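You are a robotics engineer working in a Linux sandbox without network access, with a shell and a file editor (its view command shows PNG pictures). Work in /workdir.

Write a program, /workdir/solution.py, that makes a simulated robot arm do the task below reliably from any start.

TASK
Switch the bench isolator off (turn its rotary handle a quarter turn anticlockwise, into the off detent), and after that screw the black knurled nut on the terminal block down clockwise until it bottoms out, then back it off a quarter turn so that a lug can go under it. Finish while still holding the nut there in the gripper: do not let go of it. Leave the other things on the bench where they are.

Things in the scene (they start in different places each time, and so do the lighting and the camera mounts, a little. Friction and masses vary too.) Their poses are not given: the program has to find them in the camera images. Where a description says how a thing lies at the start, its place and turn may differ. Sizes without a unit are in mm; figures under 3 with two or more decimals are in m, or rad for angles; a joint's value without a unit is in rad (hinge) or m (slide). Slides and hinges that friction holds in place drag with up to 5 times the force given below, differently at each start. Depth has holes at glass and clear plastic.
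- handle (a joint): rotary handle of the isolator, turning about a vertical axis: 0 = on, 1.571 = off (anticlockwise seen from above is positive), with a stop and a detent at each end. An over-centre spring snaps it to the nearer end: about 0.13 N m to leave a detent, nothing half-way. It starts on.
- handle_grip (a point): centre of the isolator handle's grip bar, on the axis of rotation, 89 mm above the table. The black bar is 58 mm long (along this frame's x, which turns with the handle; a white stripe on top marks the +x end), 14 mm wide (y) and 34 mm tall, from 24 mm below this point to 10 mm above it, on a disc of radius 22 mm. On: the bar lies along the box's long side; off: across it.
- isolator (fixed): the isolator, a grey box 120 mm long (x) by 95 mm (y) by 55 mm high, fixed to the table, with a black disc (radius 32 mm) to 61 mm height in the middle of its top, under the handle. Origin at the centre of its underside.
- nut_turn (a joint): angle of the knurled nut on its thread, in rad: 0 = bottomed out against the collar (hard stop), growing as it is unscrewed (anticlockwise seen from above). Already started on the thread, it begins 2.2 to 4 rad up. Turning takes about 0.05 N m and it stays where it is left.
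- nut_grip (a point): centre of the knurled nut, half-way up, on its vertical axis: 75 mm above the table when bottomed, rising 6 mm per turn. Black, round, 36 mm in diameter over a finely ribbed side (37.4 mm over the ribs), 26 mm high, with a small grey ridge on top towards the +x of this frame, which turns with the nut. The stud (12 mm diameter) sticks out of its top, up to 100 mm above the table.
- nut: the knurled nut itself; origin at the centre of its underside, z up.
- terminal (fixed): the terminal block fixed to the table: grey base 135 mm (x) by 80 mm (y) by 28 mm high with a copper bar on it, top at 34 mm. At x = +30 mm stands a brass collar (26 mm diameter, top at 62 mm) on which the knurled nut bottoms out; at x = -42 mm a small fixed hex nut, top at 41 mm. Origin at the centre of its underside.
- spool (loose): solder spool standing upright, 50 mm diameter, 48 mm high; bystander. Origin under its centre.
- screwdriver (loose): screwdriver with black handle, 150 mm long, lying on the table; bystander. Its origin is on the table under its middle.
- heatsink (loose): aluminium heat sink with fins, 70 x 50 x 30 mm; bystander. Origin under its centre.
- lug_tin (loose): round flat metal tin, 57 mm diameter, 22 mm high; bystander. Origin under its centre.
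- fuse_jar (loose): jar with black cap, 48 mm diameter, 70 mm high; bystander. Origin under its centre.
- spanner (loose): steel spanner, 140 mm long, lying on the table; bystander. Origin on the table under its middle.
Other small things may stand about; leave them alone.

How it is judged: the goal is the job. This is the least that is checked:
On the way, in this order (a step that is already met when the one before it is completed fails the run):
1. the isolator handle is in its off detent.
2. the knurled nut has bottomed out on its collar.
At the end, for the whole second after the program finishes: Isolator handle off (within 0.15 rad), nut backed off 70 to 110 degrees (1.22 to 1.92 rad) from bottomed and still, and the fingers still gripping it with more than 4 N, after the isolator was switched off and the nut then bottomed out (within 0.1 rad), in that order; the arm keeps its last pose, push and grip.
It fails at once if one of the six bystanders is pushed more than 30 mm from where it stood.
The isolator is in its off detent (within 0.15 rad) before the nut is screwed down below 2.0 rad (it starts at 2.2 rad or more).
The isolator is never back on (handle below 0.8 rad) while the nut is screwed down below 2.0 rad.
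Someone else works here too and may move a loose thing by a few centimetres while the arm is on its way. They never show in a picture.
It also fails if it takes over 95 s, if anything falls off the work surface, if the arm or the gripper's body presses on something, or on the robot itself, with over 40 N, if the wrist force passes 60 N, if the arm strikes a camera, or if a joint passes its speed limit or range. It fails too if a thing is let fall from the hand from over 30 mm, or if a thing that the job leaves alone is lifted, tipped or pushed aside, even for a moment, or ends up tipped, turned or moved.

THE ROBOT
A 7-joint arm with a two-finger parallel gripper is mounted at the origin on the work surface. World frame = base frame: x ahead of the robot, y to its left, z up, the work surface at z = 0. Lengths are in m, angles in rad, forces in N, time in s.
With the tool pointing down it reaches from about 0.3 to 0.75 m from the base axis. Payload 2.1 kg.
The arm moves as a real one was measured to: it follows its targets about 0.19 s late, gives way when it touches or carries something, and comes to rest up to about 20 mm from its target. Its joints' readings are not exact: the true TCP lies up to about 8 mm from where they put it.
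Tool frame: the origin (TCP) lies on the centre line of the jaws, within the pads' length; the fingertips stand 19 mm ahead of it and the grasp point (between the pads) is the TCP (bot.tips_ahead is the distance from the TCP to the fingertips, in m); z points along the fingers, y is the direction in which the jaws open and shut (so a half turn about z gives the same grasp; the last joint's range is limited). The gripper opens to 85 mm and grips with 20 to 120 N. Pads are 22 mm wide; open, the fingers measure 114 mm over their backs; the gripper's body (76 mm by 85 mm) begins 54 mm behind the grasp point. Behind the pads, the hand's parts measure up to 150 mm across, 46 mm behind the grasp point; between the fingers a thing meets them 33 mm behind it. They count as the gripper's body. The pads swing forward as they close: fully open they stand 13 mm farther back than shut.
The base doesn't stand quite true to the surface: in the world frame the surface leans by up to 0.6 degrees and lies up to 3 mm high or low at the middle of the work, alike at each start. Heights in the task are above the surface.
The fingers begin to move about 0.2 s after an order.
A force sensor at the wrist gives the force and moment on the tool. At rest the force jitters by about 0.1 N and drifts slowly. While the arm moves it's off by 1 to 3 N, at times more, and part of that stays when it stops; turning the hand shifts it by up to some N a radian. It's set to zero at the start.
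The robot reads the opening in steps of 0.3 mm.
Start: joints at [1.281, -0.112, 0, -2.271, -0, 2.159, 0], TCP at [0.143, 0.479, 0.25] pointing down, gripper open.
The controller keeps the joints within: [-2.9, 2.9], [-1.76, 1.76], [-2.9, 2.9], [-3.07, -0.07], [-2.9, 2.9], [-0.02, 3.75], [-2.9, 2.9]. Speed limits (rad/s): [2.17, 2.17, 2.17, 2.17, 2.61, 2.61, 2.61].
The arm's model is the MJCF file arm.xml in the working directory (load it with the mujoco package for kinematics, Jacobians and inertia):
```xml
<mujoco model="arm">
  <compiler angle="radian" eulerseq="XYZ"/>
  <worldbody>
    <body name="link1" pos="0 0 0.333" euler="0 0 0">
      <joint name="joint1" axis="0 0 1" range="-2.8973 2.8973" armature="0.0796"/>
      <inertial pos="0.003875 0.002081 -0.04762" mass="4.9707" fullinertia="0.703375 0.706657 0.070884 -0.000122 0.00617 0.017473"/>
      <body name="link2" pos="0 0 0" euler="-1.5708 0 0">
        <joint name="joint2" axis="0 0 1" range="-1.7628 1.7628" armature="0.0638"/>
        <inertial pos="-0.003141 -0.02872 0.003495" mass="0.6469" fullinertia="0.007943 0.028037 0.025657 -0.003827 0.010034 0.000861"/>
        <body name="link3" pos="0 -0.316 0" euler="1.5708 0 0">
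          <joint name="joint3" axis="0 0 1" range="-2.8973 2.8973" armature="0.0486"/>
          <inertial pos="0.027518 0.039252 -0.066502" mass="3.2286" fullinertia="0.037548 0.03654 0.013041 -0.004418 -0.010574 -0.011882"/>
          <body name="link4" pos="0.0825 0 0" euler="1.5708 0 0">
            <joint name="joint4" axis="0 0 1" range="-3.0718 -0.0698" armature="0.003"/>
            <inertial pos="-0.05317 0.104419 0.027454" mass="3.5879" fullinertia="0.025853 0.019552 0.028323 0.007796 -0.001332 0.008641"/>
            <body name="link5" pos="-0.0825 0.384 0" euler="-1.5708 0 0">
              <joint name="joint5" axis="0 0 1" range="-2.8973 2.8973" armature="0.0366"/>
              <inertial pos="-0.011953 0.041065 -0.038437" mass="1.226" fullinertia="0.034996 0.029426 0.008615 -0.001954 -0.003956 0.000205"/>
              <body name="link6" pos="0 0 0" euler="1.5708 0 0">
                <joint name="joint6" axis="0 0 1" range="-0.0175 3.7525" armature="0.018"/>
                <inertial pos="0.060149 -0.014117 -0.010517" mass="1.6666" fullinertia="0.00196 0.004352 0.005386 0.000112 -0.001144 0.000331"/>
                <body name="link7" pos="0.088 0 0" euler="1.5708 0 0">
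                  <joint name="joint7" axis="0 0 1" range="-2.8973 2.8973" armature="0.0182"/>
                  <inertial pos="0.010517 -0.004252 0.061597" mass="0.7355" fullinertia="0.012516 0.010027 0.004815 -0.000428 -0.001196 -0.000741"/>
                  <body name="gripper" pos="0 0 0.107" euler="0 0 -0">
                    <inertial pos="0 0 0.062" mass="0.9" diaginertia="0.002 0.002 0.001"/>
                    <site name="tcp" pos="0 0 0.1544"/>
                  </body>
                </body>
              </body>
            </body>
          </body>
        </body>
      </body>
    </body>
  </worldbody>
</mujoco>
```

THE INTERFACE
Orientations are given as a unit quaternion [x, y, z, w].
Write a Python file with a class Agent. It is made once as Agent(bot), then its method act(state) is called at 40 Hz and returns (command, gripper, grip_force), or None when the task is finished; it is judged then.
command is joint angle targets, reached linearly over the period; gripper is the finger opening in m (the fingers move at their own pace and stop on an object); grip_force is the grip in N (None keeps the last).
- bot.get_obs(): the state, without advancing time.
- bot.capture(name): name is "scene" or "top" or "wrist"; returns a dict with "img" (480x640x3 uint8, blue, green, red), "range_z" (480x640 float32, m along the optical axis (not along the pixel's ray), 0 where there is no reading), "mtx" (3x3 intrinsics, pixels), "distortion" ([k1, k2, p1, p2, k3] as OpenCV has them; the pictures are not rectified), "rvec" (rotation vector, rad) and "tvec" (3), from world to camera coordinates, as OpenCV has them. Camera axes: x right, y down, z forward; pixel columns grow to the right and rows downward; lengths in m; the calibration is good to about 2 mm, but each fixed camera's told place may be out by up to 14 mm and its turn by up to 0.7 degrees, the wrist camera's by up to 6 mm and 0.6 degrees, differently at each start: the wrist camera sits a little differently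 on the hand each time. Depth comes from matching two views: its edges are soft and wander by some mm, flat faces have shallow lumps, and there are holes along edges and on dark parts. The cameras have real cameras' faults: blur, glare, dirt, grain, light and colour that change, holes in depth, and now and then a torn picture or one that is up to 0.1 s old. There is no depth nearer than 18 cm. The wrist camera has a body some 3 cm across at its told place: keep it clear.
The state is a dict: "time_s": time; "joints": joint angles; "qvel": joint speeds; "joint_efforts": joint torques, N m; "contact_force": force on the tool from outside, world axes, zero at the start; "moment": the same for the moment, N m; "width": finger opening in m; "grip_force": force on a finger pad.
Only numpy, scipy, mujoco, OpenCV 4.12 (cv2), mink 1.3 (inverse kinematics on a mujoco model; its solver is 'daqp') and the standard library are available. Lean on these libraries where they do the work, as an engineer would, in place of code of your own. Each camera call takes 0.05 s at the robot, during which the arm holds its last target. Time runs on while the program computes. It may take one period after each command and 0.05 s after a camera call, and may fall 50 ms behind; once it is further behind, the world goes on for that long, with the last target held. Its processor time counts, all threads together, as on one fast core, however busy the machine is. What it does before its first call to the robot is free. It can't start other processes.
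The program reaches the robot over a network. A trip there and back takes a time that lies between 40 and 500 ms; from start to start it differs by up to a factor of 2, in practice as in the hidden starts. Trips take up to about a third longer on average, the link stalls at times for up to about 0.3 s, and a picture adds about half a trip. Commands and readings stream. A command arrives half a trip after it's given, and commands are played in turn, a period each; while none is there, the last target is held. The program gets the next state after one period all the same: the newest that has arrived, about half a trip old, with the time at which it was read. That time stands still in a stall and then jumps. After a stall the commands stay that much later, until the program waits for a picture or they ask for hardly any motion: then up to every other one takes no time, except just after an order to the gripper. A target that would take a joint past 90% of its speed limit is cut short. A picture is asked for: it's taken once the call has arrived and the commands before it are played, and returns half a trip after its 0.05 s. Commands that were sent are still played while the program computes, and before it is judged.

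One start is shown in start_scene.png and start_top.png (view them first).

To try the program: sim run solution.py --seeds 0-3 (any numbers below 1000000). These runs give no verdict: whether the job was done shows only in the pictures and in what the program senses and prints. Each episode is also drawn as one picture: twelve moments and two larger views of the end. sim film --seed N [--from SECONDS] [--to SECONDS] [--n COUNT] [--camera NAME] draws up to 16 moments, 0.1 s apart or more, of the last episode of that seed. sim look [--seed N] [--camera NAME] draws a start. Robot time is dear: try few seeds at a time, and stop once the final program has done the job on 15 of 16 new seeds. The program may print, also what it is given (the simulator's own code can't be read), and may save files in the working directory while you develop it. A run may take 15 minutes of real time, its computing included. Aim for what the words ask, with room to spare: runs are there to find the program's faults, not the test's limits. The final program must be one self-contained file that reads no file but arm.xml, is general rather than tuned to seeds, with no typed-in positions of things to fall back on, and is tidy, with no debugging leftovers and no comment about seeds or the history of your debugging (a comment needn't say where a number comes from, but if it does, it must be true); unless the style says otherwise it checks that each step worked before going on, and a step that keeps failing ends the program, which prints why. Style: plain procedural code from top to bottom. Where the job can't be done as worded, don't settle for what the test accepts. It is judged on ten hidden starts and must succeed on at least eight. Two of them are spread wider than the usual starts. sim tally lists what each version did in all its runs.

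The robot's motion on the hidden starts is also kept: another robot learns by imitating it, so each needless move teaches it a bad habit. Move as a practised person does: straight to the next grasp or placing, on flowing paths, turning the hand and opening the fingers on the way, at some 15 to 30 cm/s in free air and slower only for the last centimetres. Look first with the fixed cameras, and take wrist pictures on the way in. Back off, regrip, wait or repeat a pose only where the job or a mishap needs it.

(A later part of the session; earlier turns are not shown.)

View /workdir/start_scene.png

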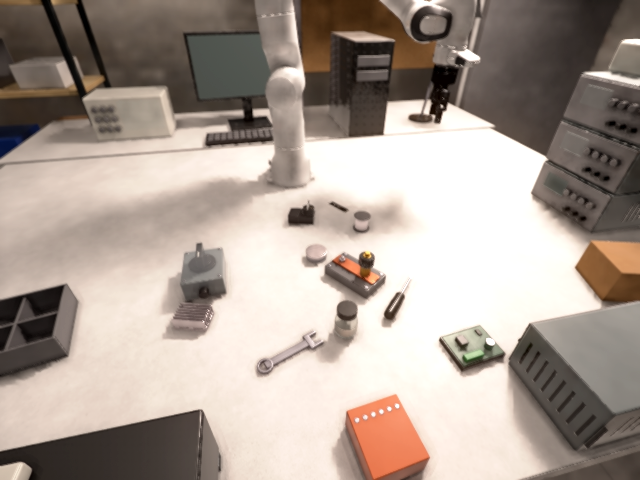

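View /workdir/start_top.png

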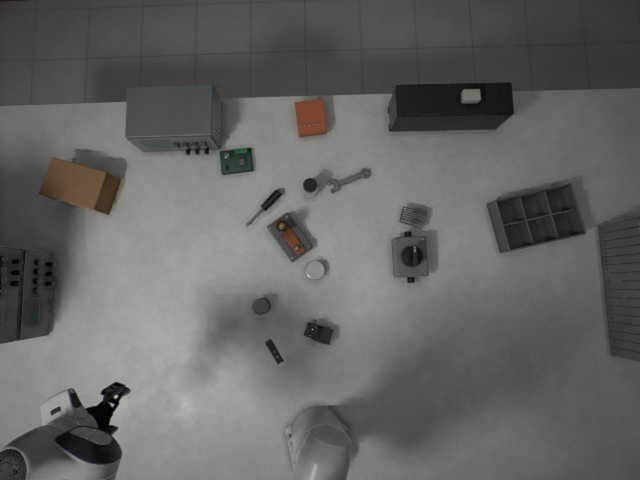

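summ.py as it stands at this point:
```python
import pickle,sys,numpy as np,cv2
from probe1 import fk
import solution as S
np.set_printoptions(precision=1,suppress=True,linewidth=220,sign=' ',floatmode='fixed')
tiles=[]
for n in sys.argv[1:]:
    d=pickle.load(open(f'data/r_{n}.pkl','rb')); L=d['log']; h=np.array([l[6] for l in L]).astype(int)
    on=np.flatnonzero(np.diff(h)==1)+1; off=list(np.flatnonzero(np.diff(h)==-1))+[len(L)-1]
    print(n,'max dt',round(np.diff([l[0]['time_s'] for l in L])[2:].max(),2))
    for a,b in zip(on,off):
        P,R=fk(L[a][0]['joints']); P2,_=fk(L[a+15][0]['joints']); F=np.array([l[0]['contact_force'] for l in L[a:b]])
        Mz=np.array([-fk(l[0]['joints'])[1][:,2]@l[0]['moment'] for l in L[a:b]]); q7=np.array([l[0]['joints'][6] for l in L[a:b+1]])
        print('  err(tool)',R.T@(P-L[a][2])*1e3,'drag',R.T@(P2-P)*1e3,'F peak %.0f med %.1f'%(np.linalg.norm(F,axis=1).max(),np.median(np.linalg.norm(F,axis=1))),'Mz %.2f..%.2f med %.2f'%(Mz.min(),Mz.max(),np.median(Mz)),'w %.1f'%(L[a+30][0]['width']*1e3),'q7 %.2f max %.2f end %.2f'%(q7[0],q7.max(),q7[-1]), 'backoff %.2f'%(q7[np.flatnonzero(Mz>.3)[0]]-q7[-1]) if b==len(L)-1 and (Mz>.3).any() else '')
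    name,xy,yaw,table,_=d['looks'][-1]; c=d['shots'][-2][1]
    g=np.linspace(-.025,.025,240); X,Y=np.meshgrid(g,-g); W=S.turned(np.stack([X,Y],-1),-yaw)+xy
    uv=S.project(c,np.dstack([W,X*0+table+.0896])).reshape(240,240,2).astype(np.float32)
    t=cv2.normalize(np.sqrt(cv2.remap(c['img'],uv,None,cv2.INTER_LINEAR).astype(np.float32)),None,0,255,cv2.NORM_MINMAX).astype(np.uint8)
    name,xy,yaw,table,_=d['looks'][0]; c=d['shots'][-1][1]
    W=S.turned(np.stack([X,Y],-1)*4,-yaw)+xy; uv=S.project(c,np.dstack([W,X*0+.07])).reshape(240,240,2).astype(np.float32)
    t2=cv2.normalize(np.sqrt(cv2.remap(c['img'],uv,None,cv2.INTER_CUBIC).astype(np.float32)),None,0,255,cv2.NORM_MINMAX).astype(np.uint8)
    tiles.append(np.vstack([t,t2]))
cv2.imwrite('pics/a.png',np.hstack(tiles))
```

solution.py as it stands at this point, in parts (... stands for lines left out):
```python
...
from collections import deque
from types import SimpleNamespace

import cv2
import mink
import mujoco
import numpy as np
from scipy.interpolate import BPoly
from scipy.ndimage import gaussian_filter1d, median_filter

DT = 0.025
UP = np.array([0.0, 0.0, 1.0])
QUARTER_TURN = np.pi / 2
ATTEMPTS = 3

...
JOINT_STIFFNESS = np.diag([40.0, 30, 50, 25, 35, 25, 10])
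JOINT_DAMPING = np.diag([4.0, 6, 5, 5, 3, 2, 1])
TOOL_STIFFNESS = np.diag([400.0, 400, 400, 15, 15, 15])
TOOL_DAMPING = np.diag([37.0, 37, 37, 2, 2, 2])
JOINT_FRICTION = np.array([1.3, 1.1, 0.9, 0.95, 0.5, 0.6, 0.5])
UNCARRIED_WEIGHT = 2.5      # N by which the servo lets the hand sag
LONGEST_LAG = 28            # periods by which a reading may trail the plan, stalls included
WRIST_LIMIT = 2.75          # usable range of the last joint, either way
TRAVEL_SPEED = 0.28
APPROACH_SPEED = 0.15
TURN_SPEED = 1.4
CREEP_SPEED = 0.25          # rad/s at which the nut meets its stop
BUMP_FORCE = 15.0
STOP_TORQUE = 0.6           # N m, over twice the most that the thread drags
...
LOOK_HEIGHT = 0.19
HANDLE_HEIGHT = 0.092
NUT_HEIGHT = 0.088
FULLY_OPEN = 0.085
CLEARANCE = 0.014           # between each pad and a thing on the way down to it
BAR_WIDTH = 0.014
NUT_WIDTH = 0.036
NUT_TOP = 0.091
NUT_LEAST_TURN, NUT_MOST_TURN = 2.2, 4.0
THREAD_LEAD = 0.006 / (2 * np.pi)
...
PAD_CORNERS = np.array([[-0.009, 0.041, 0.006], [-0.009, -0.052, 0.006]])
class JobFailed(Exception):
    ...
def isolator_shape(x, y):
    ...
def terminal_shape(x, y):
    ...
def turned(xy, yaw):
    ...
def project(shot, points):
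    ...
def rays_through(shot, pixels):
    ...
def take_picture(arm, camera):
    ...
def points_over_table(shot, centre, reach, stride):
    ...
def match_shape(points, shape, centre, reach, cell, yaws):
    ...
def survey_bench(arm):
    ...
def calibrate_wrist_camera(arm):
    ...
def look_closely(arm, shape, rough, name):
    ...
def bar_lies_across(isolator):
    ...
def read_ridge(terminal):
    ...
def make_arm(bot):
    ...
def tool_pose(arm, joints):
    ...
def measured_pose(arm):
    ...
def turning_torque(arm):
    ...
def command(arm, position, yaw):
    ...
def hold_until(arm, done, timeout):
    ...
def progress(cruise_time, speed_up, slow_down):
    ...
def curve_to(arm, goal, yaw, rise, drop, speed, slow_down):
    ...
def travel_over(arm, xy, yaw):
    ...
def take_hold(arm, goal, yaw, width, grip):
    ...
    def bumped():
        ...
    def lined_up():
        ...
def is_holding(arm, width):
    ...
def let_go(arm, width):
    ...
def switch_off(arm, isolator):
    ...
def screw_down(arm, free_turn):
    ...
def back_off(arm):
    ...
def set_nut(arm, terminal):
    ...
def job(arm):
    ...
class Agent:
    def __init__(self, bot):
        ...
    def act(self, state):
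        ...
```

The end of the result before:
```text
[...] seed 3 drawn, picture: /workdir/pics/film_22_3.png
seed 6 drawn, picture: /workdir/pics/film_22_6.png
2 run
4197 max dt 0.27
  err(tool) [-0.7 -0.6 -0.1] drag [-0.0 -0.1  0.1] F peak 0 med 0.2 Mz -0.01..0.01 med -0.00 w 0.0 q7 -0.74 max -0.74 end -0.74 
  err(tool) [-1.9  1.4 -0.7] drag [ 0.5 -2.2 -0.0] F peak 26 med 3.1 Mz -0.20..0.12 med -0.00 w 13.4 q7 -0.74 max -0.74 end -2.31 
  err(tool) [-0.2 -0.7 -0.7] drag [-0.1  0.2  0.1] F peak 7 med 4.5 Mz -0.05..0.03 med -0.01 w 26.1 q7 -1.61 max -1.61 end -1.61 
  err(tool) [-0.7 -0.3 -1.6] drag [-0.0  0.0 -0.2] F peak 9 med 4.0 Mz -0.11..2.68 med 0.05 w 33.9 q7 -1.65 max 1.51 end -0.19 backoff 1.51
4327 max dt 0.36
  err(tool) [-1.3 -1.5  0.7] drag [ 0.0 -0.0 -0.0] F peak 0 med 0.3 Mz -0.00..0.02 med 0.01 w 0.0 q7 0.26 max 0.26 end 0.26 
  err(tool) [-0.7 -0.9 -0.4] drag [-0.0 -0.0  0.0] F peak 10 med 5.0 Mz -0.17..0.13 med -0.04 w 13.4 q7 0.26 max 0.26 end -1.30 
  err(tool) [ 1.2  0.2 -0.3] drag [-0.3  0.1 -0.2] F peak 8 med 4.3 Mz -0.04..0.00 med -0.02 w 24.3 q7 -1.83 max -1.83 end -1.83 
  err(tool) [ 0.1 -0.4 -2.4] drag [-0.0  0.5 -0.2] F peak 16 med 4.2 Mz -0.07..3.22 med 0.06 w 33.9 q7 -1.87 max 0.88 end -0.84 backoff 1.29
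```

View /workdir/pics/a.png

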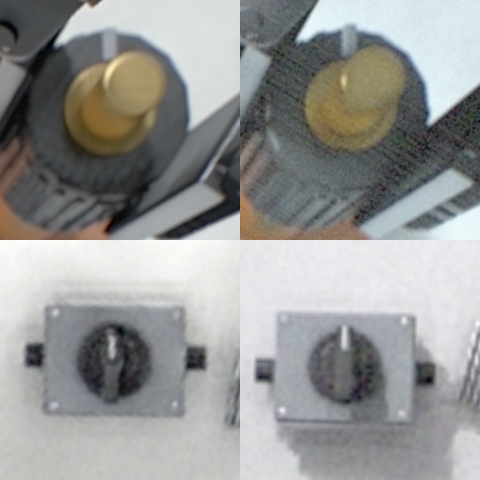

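```bash
cd /workdir; sed -n '215,480p' solution.py; awk 'length>100' solution.py
```

```bash
cd /workdir; sim run solution.py --seeds 100-107
```

```text
        if fit.misfit < 0.2:
            fit.table, fit.points, fit.shot = table, points, shot
            return fit
    raise JobFailed(f"the wrist camera does not show the {name}")


def bar_lies_across(isolator):
    """Whether the close look shows the handle's bar across the box, that is, off."""
    local = turned(isolator.points[:, :2] - isolator.xy, isolator.yaw)
    bar = local[(isolator.points[:, 2] > 0.085) & (np.hypot(*local.T) < 0.032)]
    along, across = np.sum(abs(bar) > 0.014, axis=0)
    return across > 2 * along + 10


def read_ridge(terminal):
    """The nut's angle up from its stop, from the grey ridge on its top; None if unclear."""
    angles = np.radians(np.arange(0, 360, 2))
    headings = terminal.yaw + angles
    spokes = np.column_stack([np.cos(headings), np.sin(headings), np.zeros_like(angles)])
    ring = [*terminal.xy, terminal.table + NUT_TOP + 0.001] \
        + np.linspace(0.012, 0.016, 5)[:, None, None] * spokes
    pixels = project(terminal.shot, ring).reshape(5, -1, 2).astype(np.float32)
    grey = cv2.remap(terminal.shot["img"].min(axis=2), pixels, None, cv2.INTER_LINEAR)
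    profile = gaussian_filter1d(np.median(grey, axis=0), 2, mode="wrap")
    contrast = np.minimum(profile - np.roll(profile, 8), profile - np.roll(profile, -8))
    contrast[angles > NUT_MOST_TURN + 0.25] = 0
    angle = angles[contrast.argmax()]
    rival = contrast[abs(angles - angle) > 0.3].max()
    return angle if contrast.max() > 2 * rival + 1 else None


# ---------------------------------------------------------------- moving

def make_arm(bot):
    """The kinematic model and everything that the motions remember."""
    model = mujoco.MjModel.from_xml_path("arm.xml")
    elbow_up = mink.PostureTask(model, cost=np.array([0, 0, 0.1, 0, 0, 0, 0]))
    elbow_up.set_target(np.zeros(7))
    return SimpleNamespace(
        bot=bot, state=None, model=model, data=mujoco.MjData(model),
        solver=mink.Configuration(model), tasks=[mink.FrameTask("tcp", "site", 1.0, 1.0), elbow_up],
        position=None, yaw=None, joints=None, speeds=np.zeros(7), recent=deque(maxlen=LONGEST_LAG),
        sliding=np.zeros(7), trim=np.zeros(7), opening=FULLY_OPEN, grip=40.0,
        phase="free", force_zero=np.zeros(3), torque_zero=0.0, camera_shift=np.zeros(3))


def tool_pose(arm, joints):
    arm.data.qpos[:] = joints
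    mujoco.mj_kinematics(arm.model, arm.data)
    return arm.data.site_xpos[0].copy(), arm.data.site_xmat[0].reshape(3, 3).copy()


def measured_pose(arm):
    """The TCP's position and the hand's yaw, within a half turn of the planned yaw."""
    position, rotation = tool_pose(arm, arm.state["joints"])
    x, y = turned(rotation[:2, 0], arm.yaw)
    return position, arm.yaw + np.arctan2(y, x)


def turning_torque(arm):
    """Torque on the hand about its own axis, anticlockwise from above."""
    return -tool_pose(arm, arm.state["joints"])[1][:, 2] @ arm.state["moment"] - arm.torque_zero


def command(arm, position, yaw):
    """One period's command for a pose with the tool pointing down.

    The joint targets lead the plan by what the soft servo needs to follow it. A trim on top
    removes the remaining error on an approach, gives way to a held thing, and fades otherwise.
    """
    facing = mink.SO3.from_rpy_radians(np.pi, 0.0, yaw)
    arm.tasks[0].set_target(mink.SE3.from_rotation_and_translation(facing, position))
    arm.solver.update(arm.joints)
    for _ in range(3):
        arm.solver.integrate_inplace(mink.solve_ik(arm.solver, arm.tasks, 1.0, "daqp", 1e-6), 1.0)
    joints = arm.solver.q.copy()
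    speeds = (joints - arm.joints) / DT

    jacobian, inertial = np.zeros((6, 7)), np.zeros(7)
    arm.data.qpos[:] = joints
    mujoco.mj_forward(arm.model, arm.data)
    mujoco.mj_jacSite(arm.model, arm.data, jacobian[:3], jacobian[3:], 0)
    mujoco.mj_mulM(arm.model, arm.data, inertial, np.clip((speeds - arm.speeds) / DT, -4, 4))
    stiffness = JOINT_STIFFNESS + jacobian.T @ TOOL_STIFFNESS @ jacobian
    damping = JOINT_DAMPING + jacobian.T @ TOOL_DAMPING @ jacobian
    arm.sliding = np.clip(arm.sliding + speeds * DT / 0.003, -1, 1)
    torque = (inertial + damping @ speeds + JOINT_FRICTION * arm.sliding
              + UNCARRIED_WEIGHT * jacobian[2])

    if arm.phase == "approach":
        # Measured from the nearest of the recent poses, so that being late is no error.
        errors = np.array(arm.recent) - arm.state["joints"]
        arm.trim += 2.0 * DT * np.clip(min(errors, key=np.linalg.norm), -0.01, 0.01)
    elif arm.phase == "holding":
        force = arm.state["contact_force"] - arm.force_zero
        force = force - np.clip(force, -2.0, 2.0)
        arm.trim += 1.5 * DT * np.linalg.solve(stiffness, jacobian[:3].T @ force)
    else:
        arm.trim *= 1 - DT / 0.5
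    arm.trim = np.clip(arm.trim, -0.04, 0.04)

    arm.position, arm.yaw, arm.joints, arm.speeds = position, yaw, joints, speeds
    arm.recent.append(joints)
    target = joints + np.linalg.solve(stiffness, torque) + arm.trim
    low, high = arm.model.jnt_range.T
    return np.clip(target, low + 0.03, high - 0.03), arm.opening, arm.grip


def hold_until(arm, done, timeout):
    """Keep the pose until done() or the timeout; returns done()."""
    for _ in range(round(timeout / DT)):
        if done():
            break
        yield command(arm, arm.position, arm.yaw)
    return done()


def progress(cruise_time, speed_up, slow_down):
    """Share of the way done after each period, with smooth starting and stopping."""
    total = max(cruise_time + (speed_up + slow_down) / 2, speed_up + slow_down)
    t = np.linspace(0, total, round(total / DT) + 1)[1:]
    ramp = np.clip(np.minimum(t / speed_up, (total - t) / slow_down), 0, 1)
    distance = np.cumsum(1 - np.cos(np.pi * ramp))
    return distance / distance[-1]


def curve_to(arm, goal, yaw, rise, drop, speed, slow_down):
    """Poses along a curve that leaves straight up by rise and comes straight down by drop."""
    start = arm.position
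    knots = np.array([start, start + UP * rise / 2, start + UP * rise,
                      goal + UP * drop, goal + UP * drop / 2, goal])
    u = np.linspace(0, 1, 400)
    path = BPoly(knots[:, None], [0, 1])(u)
    radius = np.linalg.norm(path[:, :2], axis=1)
    too_near_base = max(min(0.33, radius[0], radius[-1]) - radius.min(), 0.0)
    path[:, :2] *= (1 + too_near_base * np.sin(np.pi * u) ** 2 / radius)[:, None]
    length = np.append(0, np.cumsum(np.linalg.norm(np.diff(path, axis=0), axis=1)))

    bearing_change = np.arctan2(goal[1], goal[0]) - np.arctan2(start[1], start[0])
    wrist_turn = abs(bearing_change - (yaw - arm.yaw))
    shares = progress(max(length[-1] / speed, wrist_turn / TURN_SPEED), 0.4, slow_down)
    at = np.interp(shares * length[-1], length, u)
    positions = np.column_stack([np.interp(at, u, axis) for axis in path.T])
    return list(zip(positions, arm.yaw + (yaw - arm.yaw) * shares))


def travel_over(arm, xy, yaw):
    """Go to the place over xy from which the wrist camera looks."""
    # A little ahead of the thing, so that the fingers do not hide it.
    goal = np.append(xy + 0.012 * np.array([np.cos(yaw), np.sin(yaw)]), LOOK_HEIGHT)
    rise = max(LOOK_HEIGHT + 0.01 - arm.position[2], 0.0)
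    drop = min(0.05, np.linalg.norm(goal[:2] - arm.position[:2]) / 4)
    for position, heading in curve_to(arm, goal, yaw, rise, drop, TRAVEL_SPEED, 0.55):
        yield command(arm, position, heading)


def take_hold(arm, goal, yaw, width, grip):
    """Come down on a fixed thing of known width and grip it; returns whether it is held."""
    arm.phase, arm.opening, arm.grip = "approach", width + 2 * CLEARANCE, grip
    arm.force_zero = arm.state["contact_force"].copy()

    def bumped():
        return np.linalg.norm(arm.state["contact_force"] - arm.force_zero) > BUMP_FORCE

    def lined_up():
        miss = measured_pose(arm)[0] - goal
        return np.hypot(*miss[:2]) < 0.0045 and miss[2] < 0.012

    drop = 0.7 * (arm.position[2] - goal[2])
    for position, heading in curve_to(arm, goal, yaw, 0.0, drop, APPROACH_SPEED, 0.55):
        if bumped():
            break
        yield command(arm, position, heading)
    yield from hold_until(arm, lambda: bumped() or lined_up(), 2.0)
    if bumped() or not lined_up():
        print("The hand was kept from reaching its grasp.")
        return False

    arm.opening = 0.0
    yield from hold_until(arm, lambda: arm.state["width"] < width + 1.5 * CLEARANCE, 2.0)
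    arm.phase, arm.force_zero = "holding", arm.state["contact_force"].copy()
    arm.torque_zero += turning_torque(arm)
    return (yield from hold_until(arm, lambda: is_holding(arm, width), 2.0))


def is_holding(arm, width):
    return abs(arm.state["width"] - width) < 0.005 and arm.state["grip_force"] > 0.4 * arm.grip


def let_go(arm, width):
    """Open the fingers, wide enough for the nut, and wait until they are clear of the thing."""
    arm.opening = NUT_WIDTH + 2 * CLEARANCE
    if not (yield from hold_until(arm, lambda: arm.state["width"] > width + 0.006, 2.0)):
        raise JobFailed("the fingers do not open")
    arm.phase = "free"


# ---------------------------------------------------------------- the job

def switch_off(arm, isolator):
    """Turn the handle a quarter turn anticlockwise and let go of it."""
    # Of the two ways to grip the bar, take the one that leaves the last joint room for the turn.
    bearing = np.arctan2(isolator.xy[1], isolator.xy[0])
    lowest = -WRIST_LIMIT + QUARTER_TURN + 0.1
    isolator.yaw = bearing - lowest - (bearing - isolator.yaw - lowest) % np.pi

    for _ in range(ATTEMPTS):
        yield from travel_over(arm, isolator.xy, isolator.yaw)
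        isolator = look_closely(arm, isolator_shape, isolator, "isolator")
        if bar_lies_across(isolator):
            return
        goal = np.append(isolator.xy, isolator.table + HANDLE_HEIGHT)
        is_off = False
        if (yield from take_hold(arm, goal, isolator.yaw, BAR_WIDTH, grip=45.0)):
            for share in progress(QUARTER_TURN / TURN_SPEED, 0.35, 0.5):
                yield command(arm, goal, isolator.yaw + share * QUARTER_TURN)
            off_yaw = arm.yaw
            # A bar that still lies flat between the pads has turned as far as the hand has.
            is_off = yield from hold_until(
                arm, lambda: abs(measured_pose(arm)[1] - off_yaw) < 0.1
                and is_holding(arm, BAR_WIDTH), 2.0)
        yield from let_go(arm, BAR_WIDTH)
        if is_off:
            return
        print("The handle did not come round to off.")
    raise JobFailed("the isolator could not be switched off, so the nut was left alone")


def screw_down(arm, free_turn):
    """Turn clockwise, briskly for free_turn and then slowly; returns whether the stop was felt."""
    start_yaw, speed, loaded = arm.yaw, 0.0, 0
    while arm.joints[6] < WRIST_LIMIT and is_holding(arm, NUT_WIDTH):
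        loaded = loaded + 1 if turning_torque(arm) > STOP_TORQUE else 0
        if loaded == 2:
            return True
        left = max(free_turn - (start_yaw - arm.yaw), 0.0)
        speed = min(speed + 4.0 * DT, TURN_SPEED, np.sqrt(CREEP_SPEED ** 2 + 2 * 3.0 * left))
        yield command(arm, arm.position - UP * THREAD_LEAD * speed * DT, arm.yaw - speed * DT)
    return False


def back_off(arm):
    """Turn the bottomed nut back a quarter turn; returns whether it is held still there."""
    start, start_yaw, bottom_yaw = arm.position, arm.yaw, measured_pose(arm)[1]
    for share in progress(QUARTER_TURN / TURN_SPEED, 0.35, 0.5):
        # Count from where the stop unloads, which allows for wind-up and slip in the grip.
        if turning_torque(arm) > STOP_TORQUE / 3:
            bottom_yaw = measured_pose(arm)[1]
        angle = share * (bottom_yaw + QUARTER_TURN - start_yaw)
        yield command(arm, start + UP * THREAD_LEAD * angle, start_yaw + angle)
    return (yield from hold_until(
        arm, lambda: abs(measured_pose(arm)[1] - bottom_yaw - QUARTER_TURN) < 0.1
        and abs(arm.state["qvel"]).max() < 0.02 and is_holding(arm, NUT_WIDTH), 2.0))


def set_nut(arm, terminal):
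    """Screw the nut down to its stop in one stroke, back it off and keep hold of it."""
    least_turn = NUT_LEAST_TURN
    for _ in range(ATTEMPTS):
        # Arrive with the last joint wound back far enough for the longest stroke.
        bearing = np.arctan2(terminal.xy[1], terminal.xy[0])
        wrist = np.clip(bearing - arm.yaw, -WRIST_LIMIT + 0.2, WRIST_LIMIT - NUT_MOST_TURN - 0.4)
        yield from travel_over(arm, terminal.xy, bearing - wrist)
        terminal = look_closely(arm, terminal_shape, terminal, "terminal block")
        expected_turn = max(read_ridge(terminal) or 0.0, least_turn)
        goal = np.append(terminal.xy, terminal.table + NUT_HEIGHT)
```

```text
seed 100: ran (17.87 s, 0.18 s of it while the program computed)
  peaks (forces smoothed over 0.04 s; joint_speed as a share of its limit): {'wrist_N': 10.52, 'joint_speed': 0.6}
  printed:
    The nut met its collar after 4.00 rad (3.94 expected).
    Done: isolator off, nut bottomed out, backed off a quarter turn and held.
seed 101: ran (18.95 s, 0.17 s of it while the program computed)
  peaks (forces smoothed over 0.04 s; joint_speed as a share of its limit): {'wrist_N': 12.55, 'joint_speed': 0.58}
  printed:
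    The nut met its collar after 3.68 rad (3.56 expected).
    Done: isolator off, nut bottomed out, backed off a quarter turn and held.
seed 102: ran (16.94 s, 0.17 s of it while the program computed)
  peaks (forces smoothed over 0.04 s; joint_speed as a share of its limit): {'wrist_N': 12.31, 'joint_speed': 0.67}
  printed:
    The nut met its collar after 2.43 rad (2.37 expected).
    Done: isolator off, nut bottomed out, backed off a quarter turn and held.
seed 103: ran (19.24 s, 0.17 s of it while the program computed)
  peaks (forces smoothed over 0.04 s; joint_speed as a share of its limit): {'wrist_N': 7.18, 'joint_speed': 0.61}
  printed:
    The nut met its collar after 3.10 rad (3.00 expected).
    Done: isolator off, nut bottomed out, backed off a quarter turn and held.
seed 104: ran (17.14 s, 0.15 s of it while the program computed)
  peaks (forces smoothed over 0.04 s; joint_speed as a share of its limit): {'wrist_N': 11.58, 'joint_speed': 0.6}
  printed:
    The nut met its collar after 2.35 rad (2.30 expected).
    Done: isolator off, nut bottomed out, backed off a quarter turn and held.
seed 105: ran (18.58 s, 0.17 s of it while the program computed)
  peaks (forces smoothed over 0.04 s; joint_speed as a share of its limit): {'wrist_N': 8.58, 'joint_speed': 0.62}
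  printed:
    The nut met its collar after 3.22 rad (3.07 expected).
    Done: isolator off, nut bottomed out, backed off a quarter turn and held.
seed 106: ran (19.41 s, 0.17 s of it while the program computed)
  peaks (forces smoothed over 0.04 s; joint_speed as a share of its limit): {'wrist_N': 9.26, 'joint_speed': 0.61}
  printed:
    The nut met its collar after 3.37 rad (3.32 expected).
    Done: isolator off, nut bottomed out, backed off a quarter turn and held.
seed 107: ran (17.46 s, 0.16 s of it while the program computed)
  peaks (forces smoothed over 0.04 s; joint_speed as a share of its limit): {'wrist_N': 9.06, 'joint_speed': 0.56}
  printed:
    The nut met its collar after 2.65 rad (2.51 expected).
    Done: isolator off, nut bottomed out, backed off a quarter turn and held.
seed 100 drawn, picture: /workdir/pics/film_30_100.png
seed 101 drawn, picture: /workdir/pics/film_30_101.png
seed 102 drawn, picture: /workdir/pics/film_30_102.png
seed 103 drawn, picture: /workdir/pics/film_30_103.png
seed 104 drawn, picture: /workdir/pics/film_30_104.png
seed 105 drawn, picture: /workdir/pics/film_30_105.png
seed 106 drawn, picture: /workdir/pics/film_30_106.png
seed 107 drawn, picture: /workdir/pics/film_30_107.png
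8 run
```

```bash
cd /workdir; python - <<'E'
s=open('solution.py').read()
def rep(a,b,n=1):
    global s
    assert s.count(a)==n,a
    s=s.replace(a,b)
rep("gaussian_filter1d, median_filter","gaussian_filter1d")
rep("rise, drop, speed, slow_down):","rise, drop, speed):")
rep("TURN_SPEED), 0.4, slow_down)","TURN_SPEED), 0.4, 0.55)")
rep("TRAVEL_SPEED, 0.55)","TRAVEL_SPEED)")
rep("APPROACH_SPEED, 0.55)","APPROACH_SPEED)")
rep("""start_yaw + angle)
    return""","""start_yaw + angle)
    for _ in range(LONGEST_LAG):    # the arm comes to rest before the readings are trusted
        yield command(arm, arm.position, arm.yaw)
    return""")
rep("""    ring = [*terminal.xy, terminal.table + NUT_TOP + 0.001] \\
        + np.linspace(0.012, 0.016, 5)[:, None, None] * spokes
""","""    centre = np.append(terminal.xy, terminal.table + NUT_TOP + 0.001)
    ring = centre + np.linspace(0.012, 0.016, 5)[:, None, None] * spokes
""")
rep("elbow_up","upright_elbow",3)
rep("""        solver=mink.Configuration(model), tasks=[mink.FrameTask("tcp", "site", 1.0, 1.0), upright_elbow],
""","""        solver=mink.Configuration(model),
        tasks=[mink.FrameTask("tcp", "site", 1.0, 1.0), upright_elbow],
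""")
rep("""    too_near_base = max(""","""    # Bow outward where the straight way would pass close to the arm's base.
    too_near_base = max(""")
open('solution.py','w').write(s)
E
awk 'length>100' solution.py; python -c "import solution"; sim run solution.py --seeds 200-207 | grep -v drawn
```

```text
seed 200: ran (17.95 s, 0.18 s of it while the program computed)
  peaks (forces smoothed over 0.04 s; joint_speed as a share of its limit): {'wrist_N': 12.1, 'joint_speed': 0.59}
  printed:
    The nut met its collar after 2.88 rad (2.76 expected).
    Done: isolator off, nut bottomed out, backed off a quarter turn and held.
seed 201: ran (18.51 s, 0.21 s of it while the program computed)
  peaks (forces smoothed over 0.04 s; joint_speed as a share of its limit): {'wrist_N': 9.05, 'joint_speed': 0.58}
  printed:
    The nut met its collar after 3.13 rad (3.00 expected).
    Done: isolator off, nut bottomed out, backed off a quarter turn and held.
seed 202: ran (17.87 s, 0.17 s of it while the program computed)
  peaks (forces smoothed over 0.04 s; joint_speed as a share of its limit): {'wrist_N': 13.48, 'joint_speed': 0.57}
  printed:
    The nut met its collar after 2.80 rad (2.65 expected).
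    Done: isolator off, nut bottomed out, backed off a quarter turn and held.
seed 203: ran (17.27 s, 0.19 s of it while the program computed)
  peaks (forces smoothed over 0.04 s; joint_speed as a share of its limit): {'wrist_N': 13.31, 'joint_speed': 0.57}
  printed:
    The nut met its collar after 2.58 rad (2.48 expected).
    Done: isolator off, nut bottomed out, backed off a quarter turn and held.
seed 204: ran (17.81 s, 0.18 s of it while the program computed)
  peaks (forces smoothed over 0.04 s; joint_speed as a share of its limit): {'wrist_N': 11.72, 'joint_speed': 0.57}
  printed:
    The nut met its collar after 3.00 rad (2.93 expected).
    Done: isolator off, nut bottomed out, backed off a quarter turn and held.
seed 205: ran (18.82 s, 0.17 s of it while the program computed)
  peaks (forces smoothed over 0.04 s; joint_speed as a share of its limit): {'wrist_N': 11.38, 'joint_speed': 0.58}
  printed:
    The nut met its collar after 3.85 rad (3.74 expected).
    Done: isolator off, nut bottomed out, backed off a quarter turn and held.
seed 206: ran (18.17 s, 0.18 s of it while the program computed)
  peaks (forces smoothed over 0.04 s; joint_speed as a share of its limit): {'wrist_N': 11.89, 'joint_speed': 0.58}
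  printed:
    The nut met its collar after 3.66 rad (3.60 expected).
    Done: isolator off, nut bottomed out, backed off a quarter turn and held.
seed 207: ran (17.37 s, 0.17 s of it while the program computed)
  peaks (forces smoothed over 0.04 s; joint_speed as a share of its limit): {'wrist_N': 7.55, 'joint_speed': 0.59}
  printed:
    The nut met its collar after 3.12 rad (3.04 expected).
    Done: isolator off, nut bottomed out, backed off a quarter turn and held.
8 run
```

```bash
cd /workdir; sim run solution.py --seeds 208-215 | grep -v drawn
cat > mont.py <<'E'
import cv2,glob,numpy as np
for k,seeds in enumerate((range(200,208),range(208,216))):
    T=[]
    for s in seeds:
        im=cv2.imread(glob.glob(f'pics/film_*_{s}.png')[0]); w=im[775:1125,40:500]; t=cv2.resize(im[790:1020,730:1060],(500,350),interpolation=cv2.INTER_CUBIC)
        x=np.hstack([w,t]); x=(255*(x/255)**.7).astype(np.uint8); cv2.putText(x,str(s),(5,25),0,.8,(0,0,255),2); T.append(x)
    cv2.imwrite(f'pics/end{k}.png',np.vstack([np.hstack(T[i:i+2]) for i in range(0,8,2)]))
E
python mont.py; sim tally
```

View /workdir/pics/end0.png

View /workdir/pics/end1.png

```text
seed 208: ran (18.12 s, 0.17 s of it while the program computed)
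  peaks (forces smoothed over 0.04 s; joint_speed as a share of its limit): {'wrist_N': 11.31, 'joint_speed': 0.65}
  printed:
    The nut met its collar after 3.32 rad (3.21 expected).
    Done: isolator off, nut bottomed out, backed off a quarter turn and held.
seed 209: ran (19.6 s, 0.17 s of it while the program computed)
  peaks (forces smoothed over 0.04 s; joint_speed as a share of its limit): {'wrist_N': 10.41, 'joint_speed': 0.64}
  printed:
    The nut met its collar after 3.75 rad (3.67 expected).
    Done: isolator off, nut bottomed out, backed off a quarter turn and held.
seed 210: ran (19.89 s, 0.18 s of it while the program computed)
  peaks (forces smoothed over 0.04 s; joint_speed as a share of its limit): {'wrist_N': 11.87, 'joint_speed': 0.57}
  printed:
    The nut met its collar after 2.78 rad (2.76 expected).
    Done: isolator off, nut bottomed out, backed off a quarter turn and held.
seed 211: ran (17.63 s, 0.17 s of it while the program computed)
  peaks (forces smoothed over 0.04 s; joint_speed as a share of its limit): {'wrist_N': 7.8, 'joint_speed': 0.65}
  printed:
    The nut met its collar after 3.46 rad (3.32 expected).
    Done: isolator off, nut bottomed out, backed off a quarter turn and held.
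seed 212: ran (20.62 s, 0.14 s of it while the program computed)
  peaks (forces smoothed over 0.04 s; joint_speed as a share of its limit): {'wrist_N': 10.31, 'joint_speed': 0.7}
  printed:
    The nut met its collar after 3.70 rad (3.63 expected).
    Done: isolator off, nut bottomed out, backed off a quarter turn and held.
seed 213: ran (19.42 s, 0.15 s of it while the program computed)
  peaks (forces smoothed over 0.04 s; joint_speed as a share of its limit): {'wrist_N': 7.73, 'joint_speed': 0.62}
  printed:
    The nut met its collar after 4.00 rad (3.87 expected).
    Done: isolator off, nut bottomed out, backed off a quarter turn and held.
seed 214: ran (18.15 s, 0.16 s of it while the program computed)
  peaks (forces smoothed over 0.04 s; joint_speed as a share of its limit): {'wrist_N': 13.81, 'joint_speed': 0.63}
  printed:
    The nut met its collar after 3.64 rad (3.53 expected).
    Done: isolator off, nut bottomed out, backed off a quarter turn and held.
seed 215: ran (17.57 s, 0.2 s of it while the program computed)
  peaks (forces smoothed over 0.04 s; joint_speed as a share of its limit): {'wrist_N': 8.94, 'joint_speed': 0.68}
  printed:
    The nut met its collar after 2.81 rad (2.72 expected).
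    Done: isolator off, nut bottomed out, backed off a quarter turn and held.
8 run
version 1, probe0.py: 8 runs, on seeds 0-7; peak wrist force 0 N, highest fall 0 mm, largest shift of a thing to be left alone 0 mm
version 2, probe1.py: 2 runs, on seeds 0-1; peak wrist force 1 N, highest fall 0 mm, largest shift of a thing to be left alone 0 mm
version 3, dev.py: 2 runs, on seeds 0-1; peak wrist force 38 N, highest fall 0 mm, largest shift of a thing to be left alone 0 mm
version 4, dev.py: 2 runs, on seeds 0-1; peak wrist force 15 N, highest fall 0 mm, largest shift of a thing to be left alone 0 mm
version 5, dev.py: 6 runs, on seeds 2-7; peak wrist force 14 N, highest fall 0 mm, largest shift of a thing to be left alone 0 mm
version 6, devf.py: 2 runs, on seeds 3,6; peak wrist force 15 N, highest fall 0 mm, largest shift of a thing to be left alone 0 mm
version 7, solution.py: 8 runs, on seeds 100-107; peak wrist force 13 N, highest fall 0 mm, largest shift of a thing to be left alone 0 mm
version 8, solution.py as it stands: 16 runs, on seeds 200-215; peak wrist force 14 N, highest fall 0 mm, largest shift of a thing to be left alone 0 mm
```

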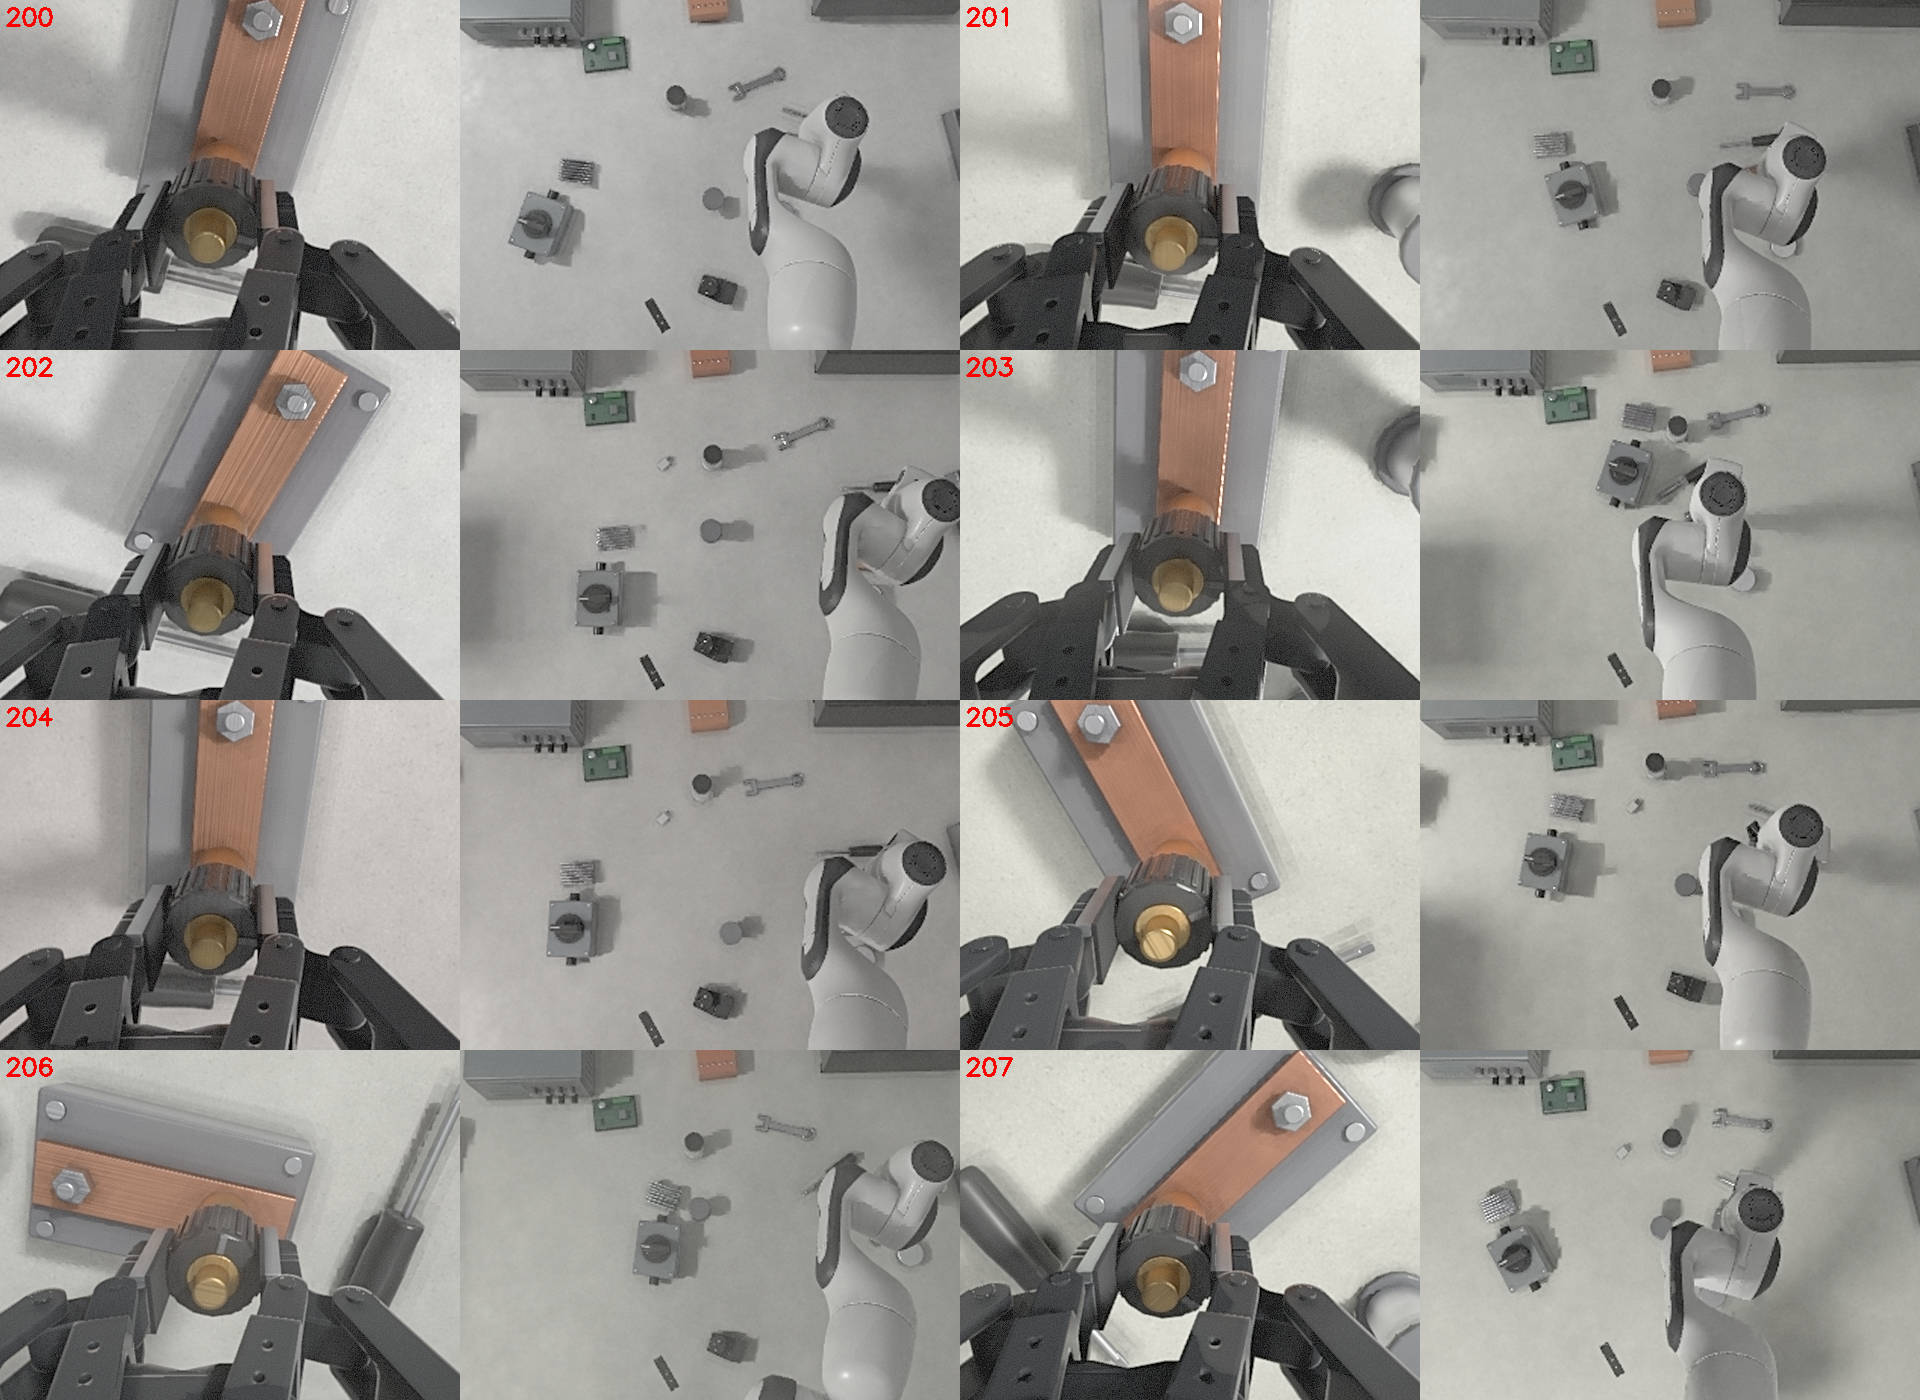

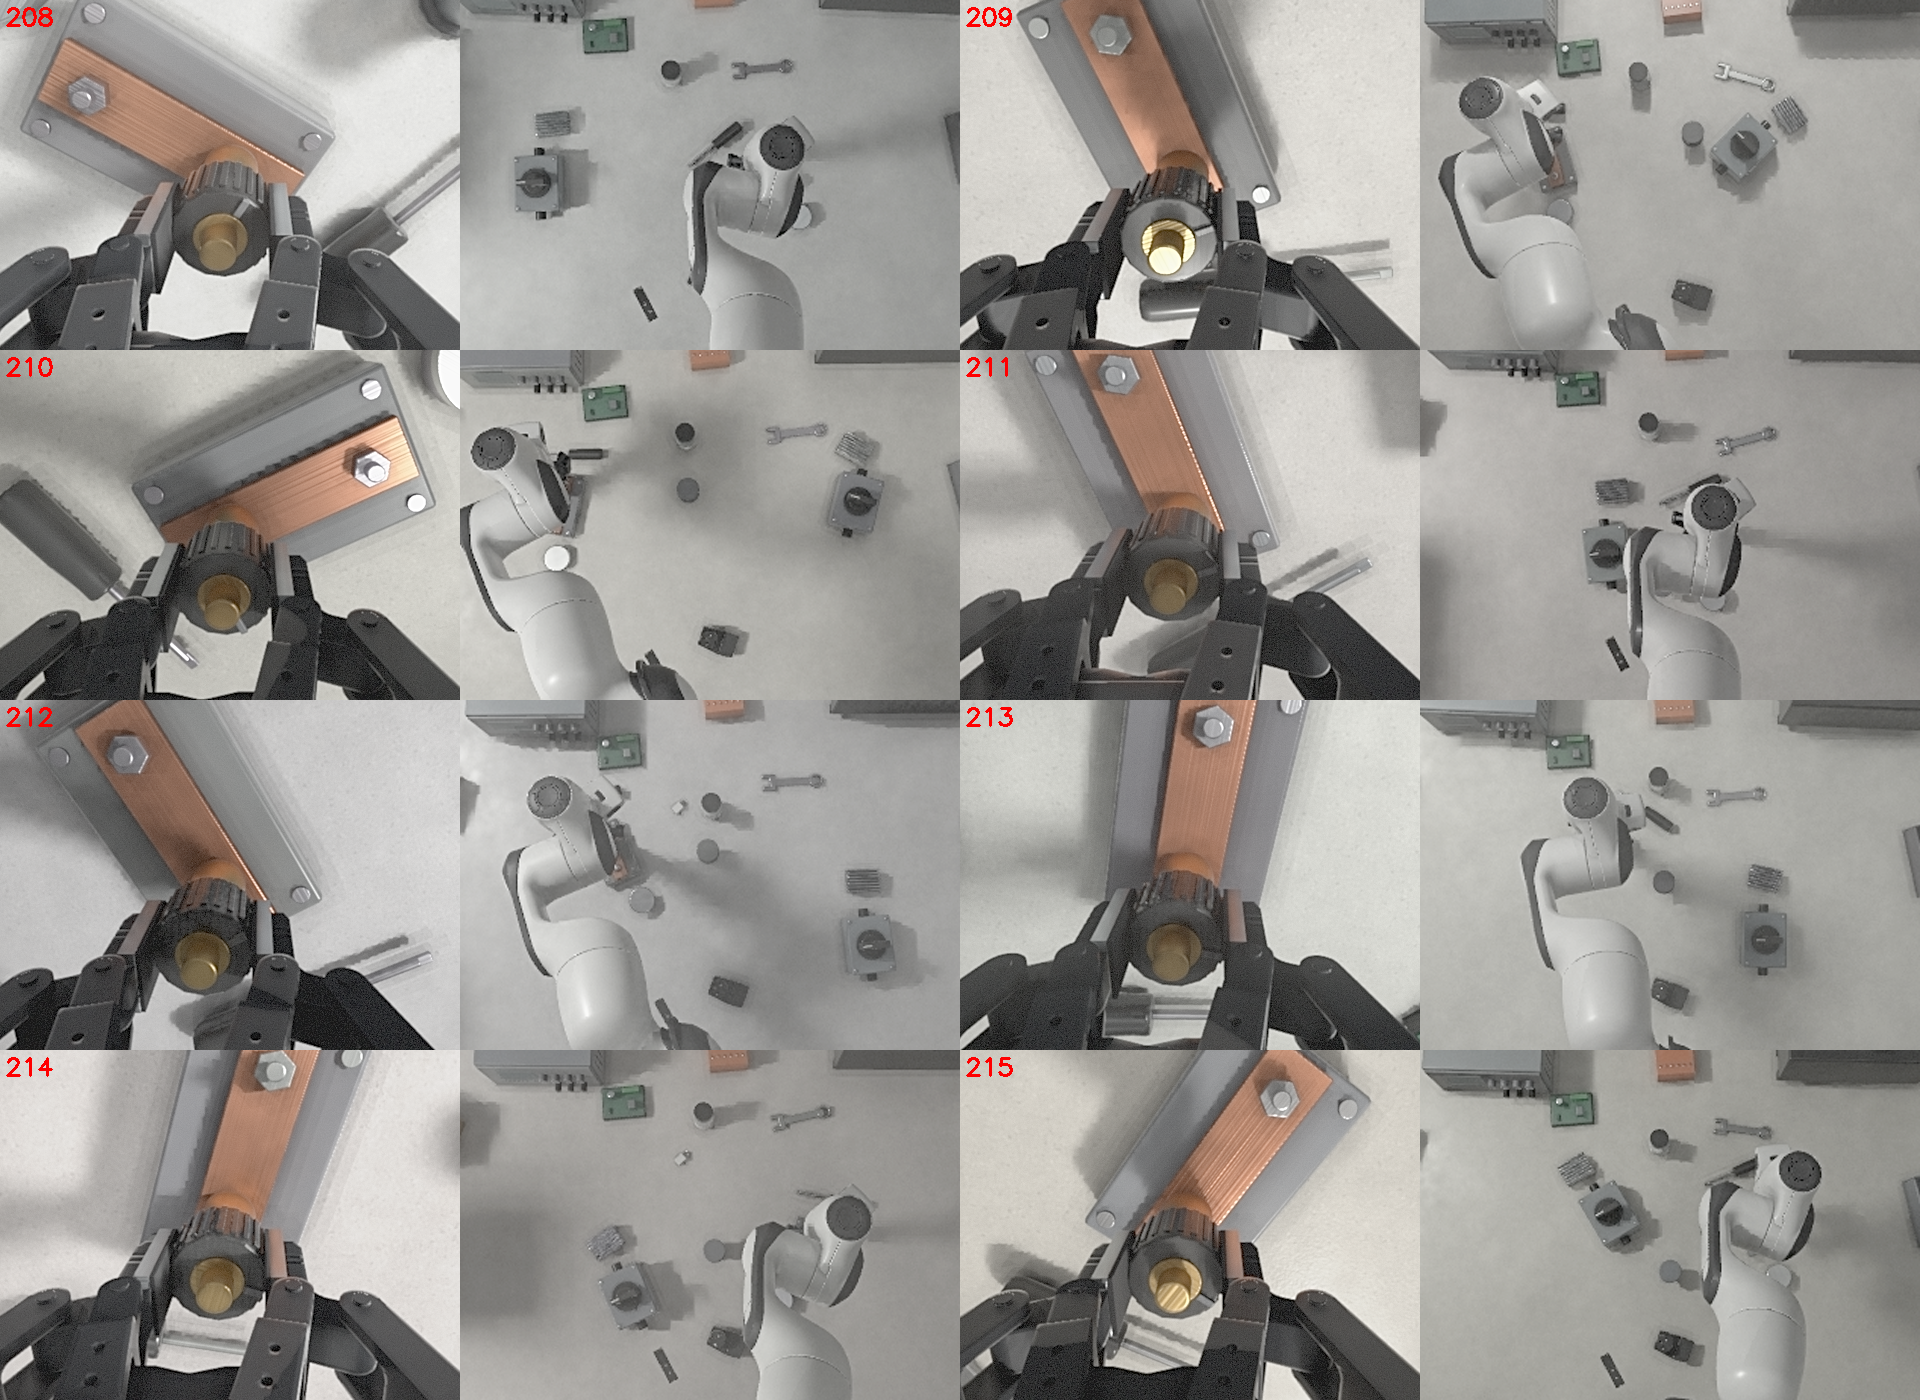

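```bash
cd /workdir; mkdir -p scratch; mv data probe0.py probe1.py per.py v0.py v1.py v2.py id.py id2.py t1.py t2.py t3.py show.py summ.py mont.py dev.py devf.py wrap.txt fault.txt out.txt scratch/; rm -rf __pycache__; ls; grep -n -i "seed\|pickle\|open(" solution.py; sim tally | tail -1
```

```text
arm.xml
pics
scratch
solution.py
start_scene.png
start_top.png
version 8, solution.py as it stands: 16 runs, on seeds 200-215; peak wrist force 14 N, highest fall 0 mm, largest shift of a thing to be left alone 0 mm
```

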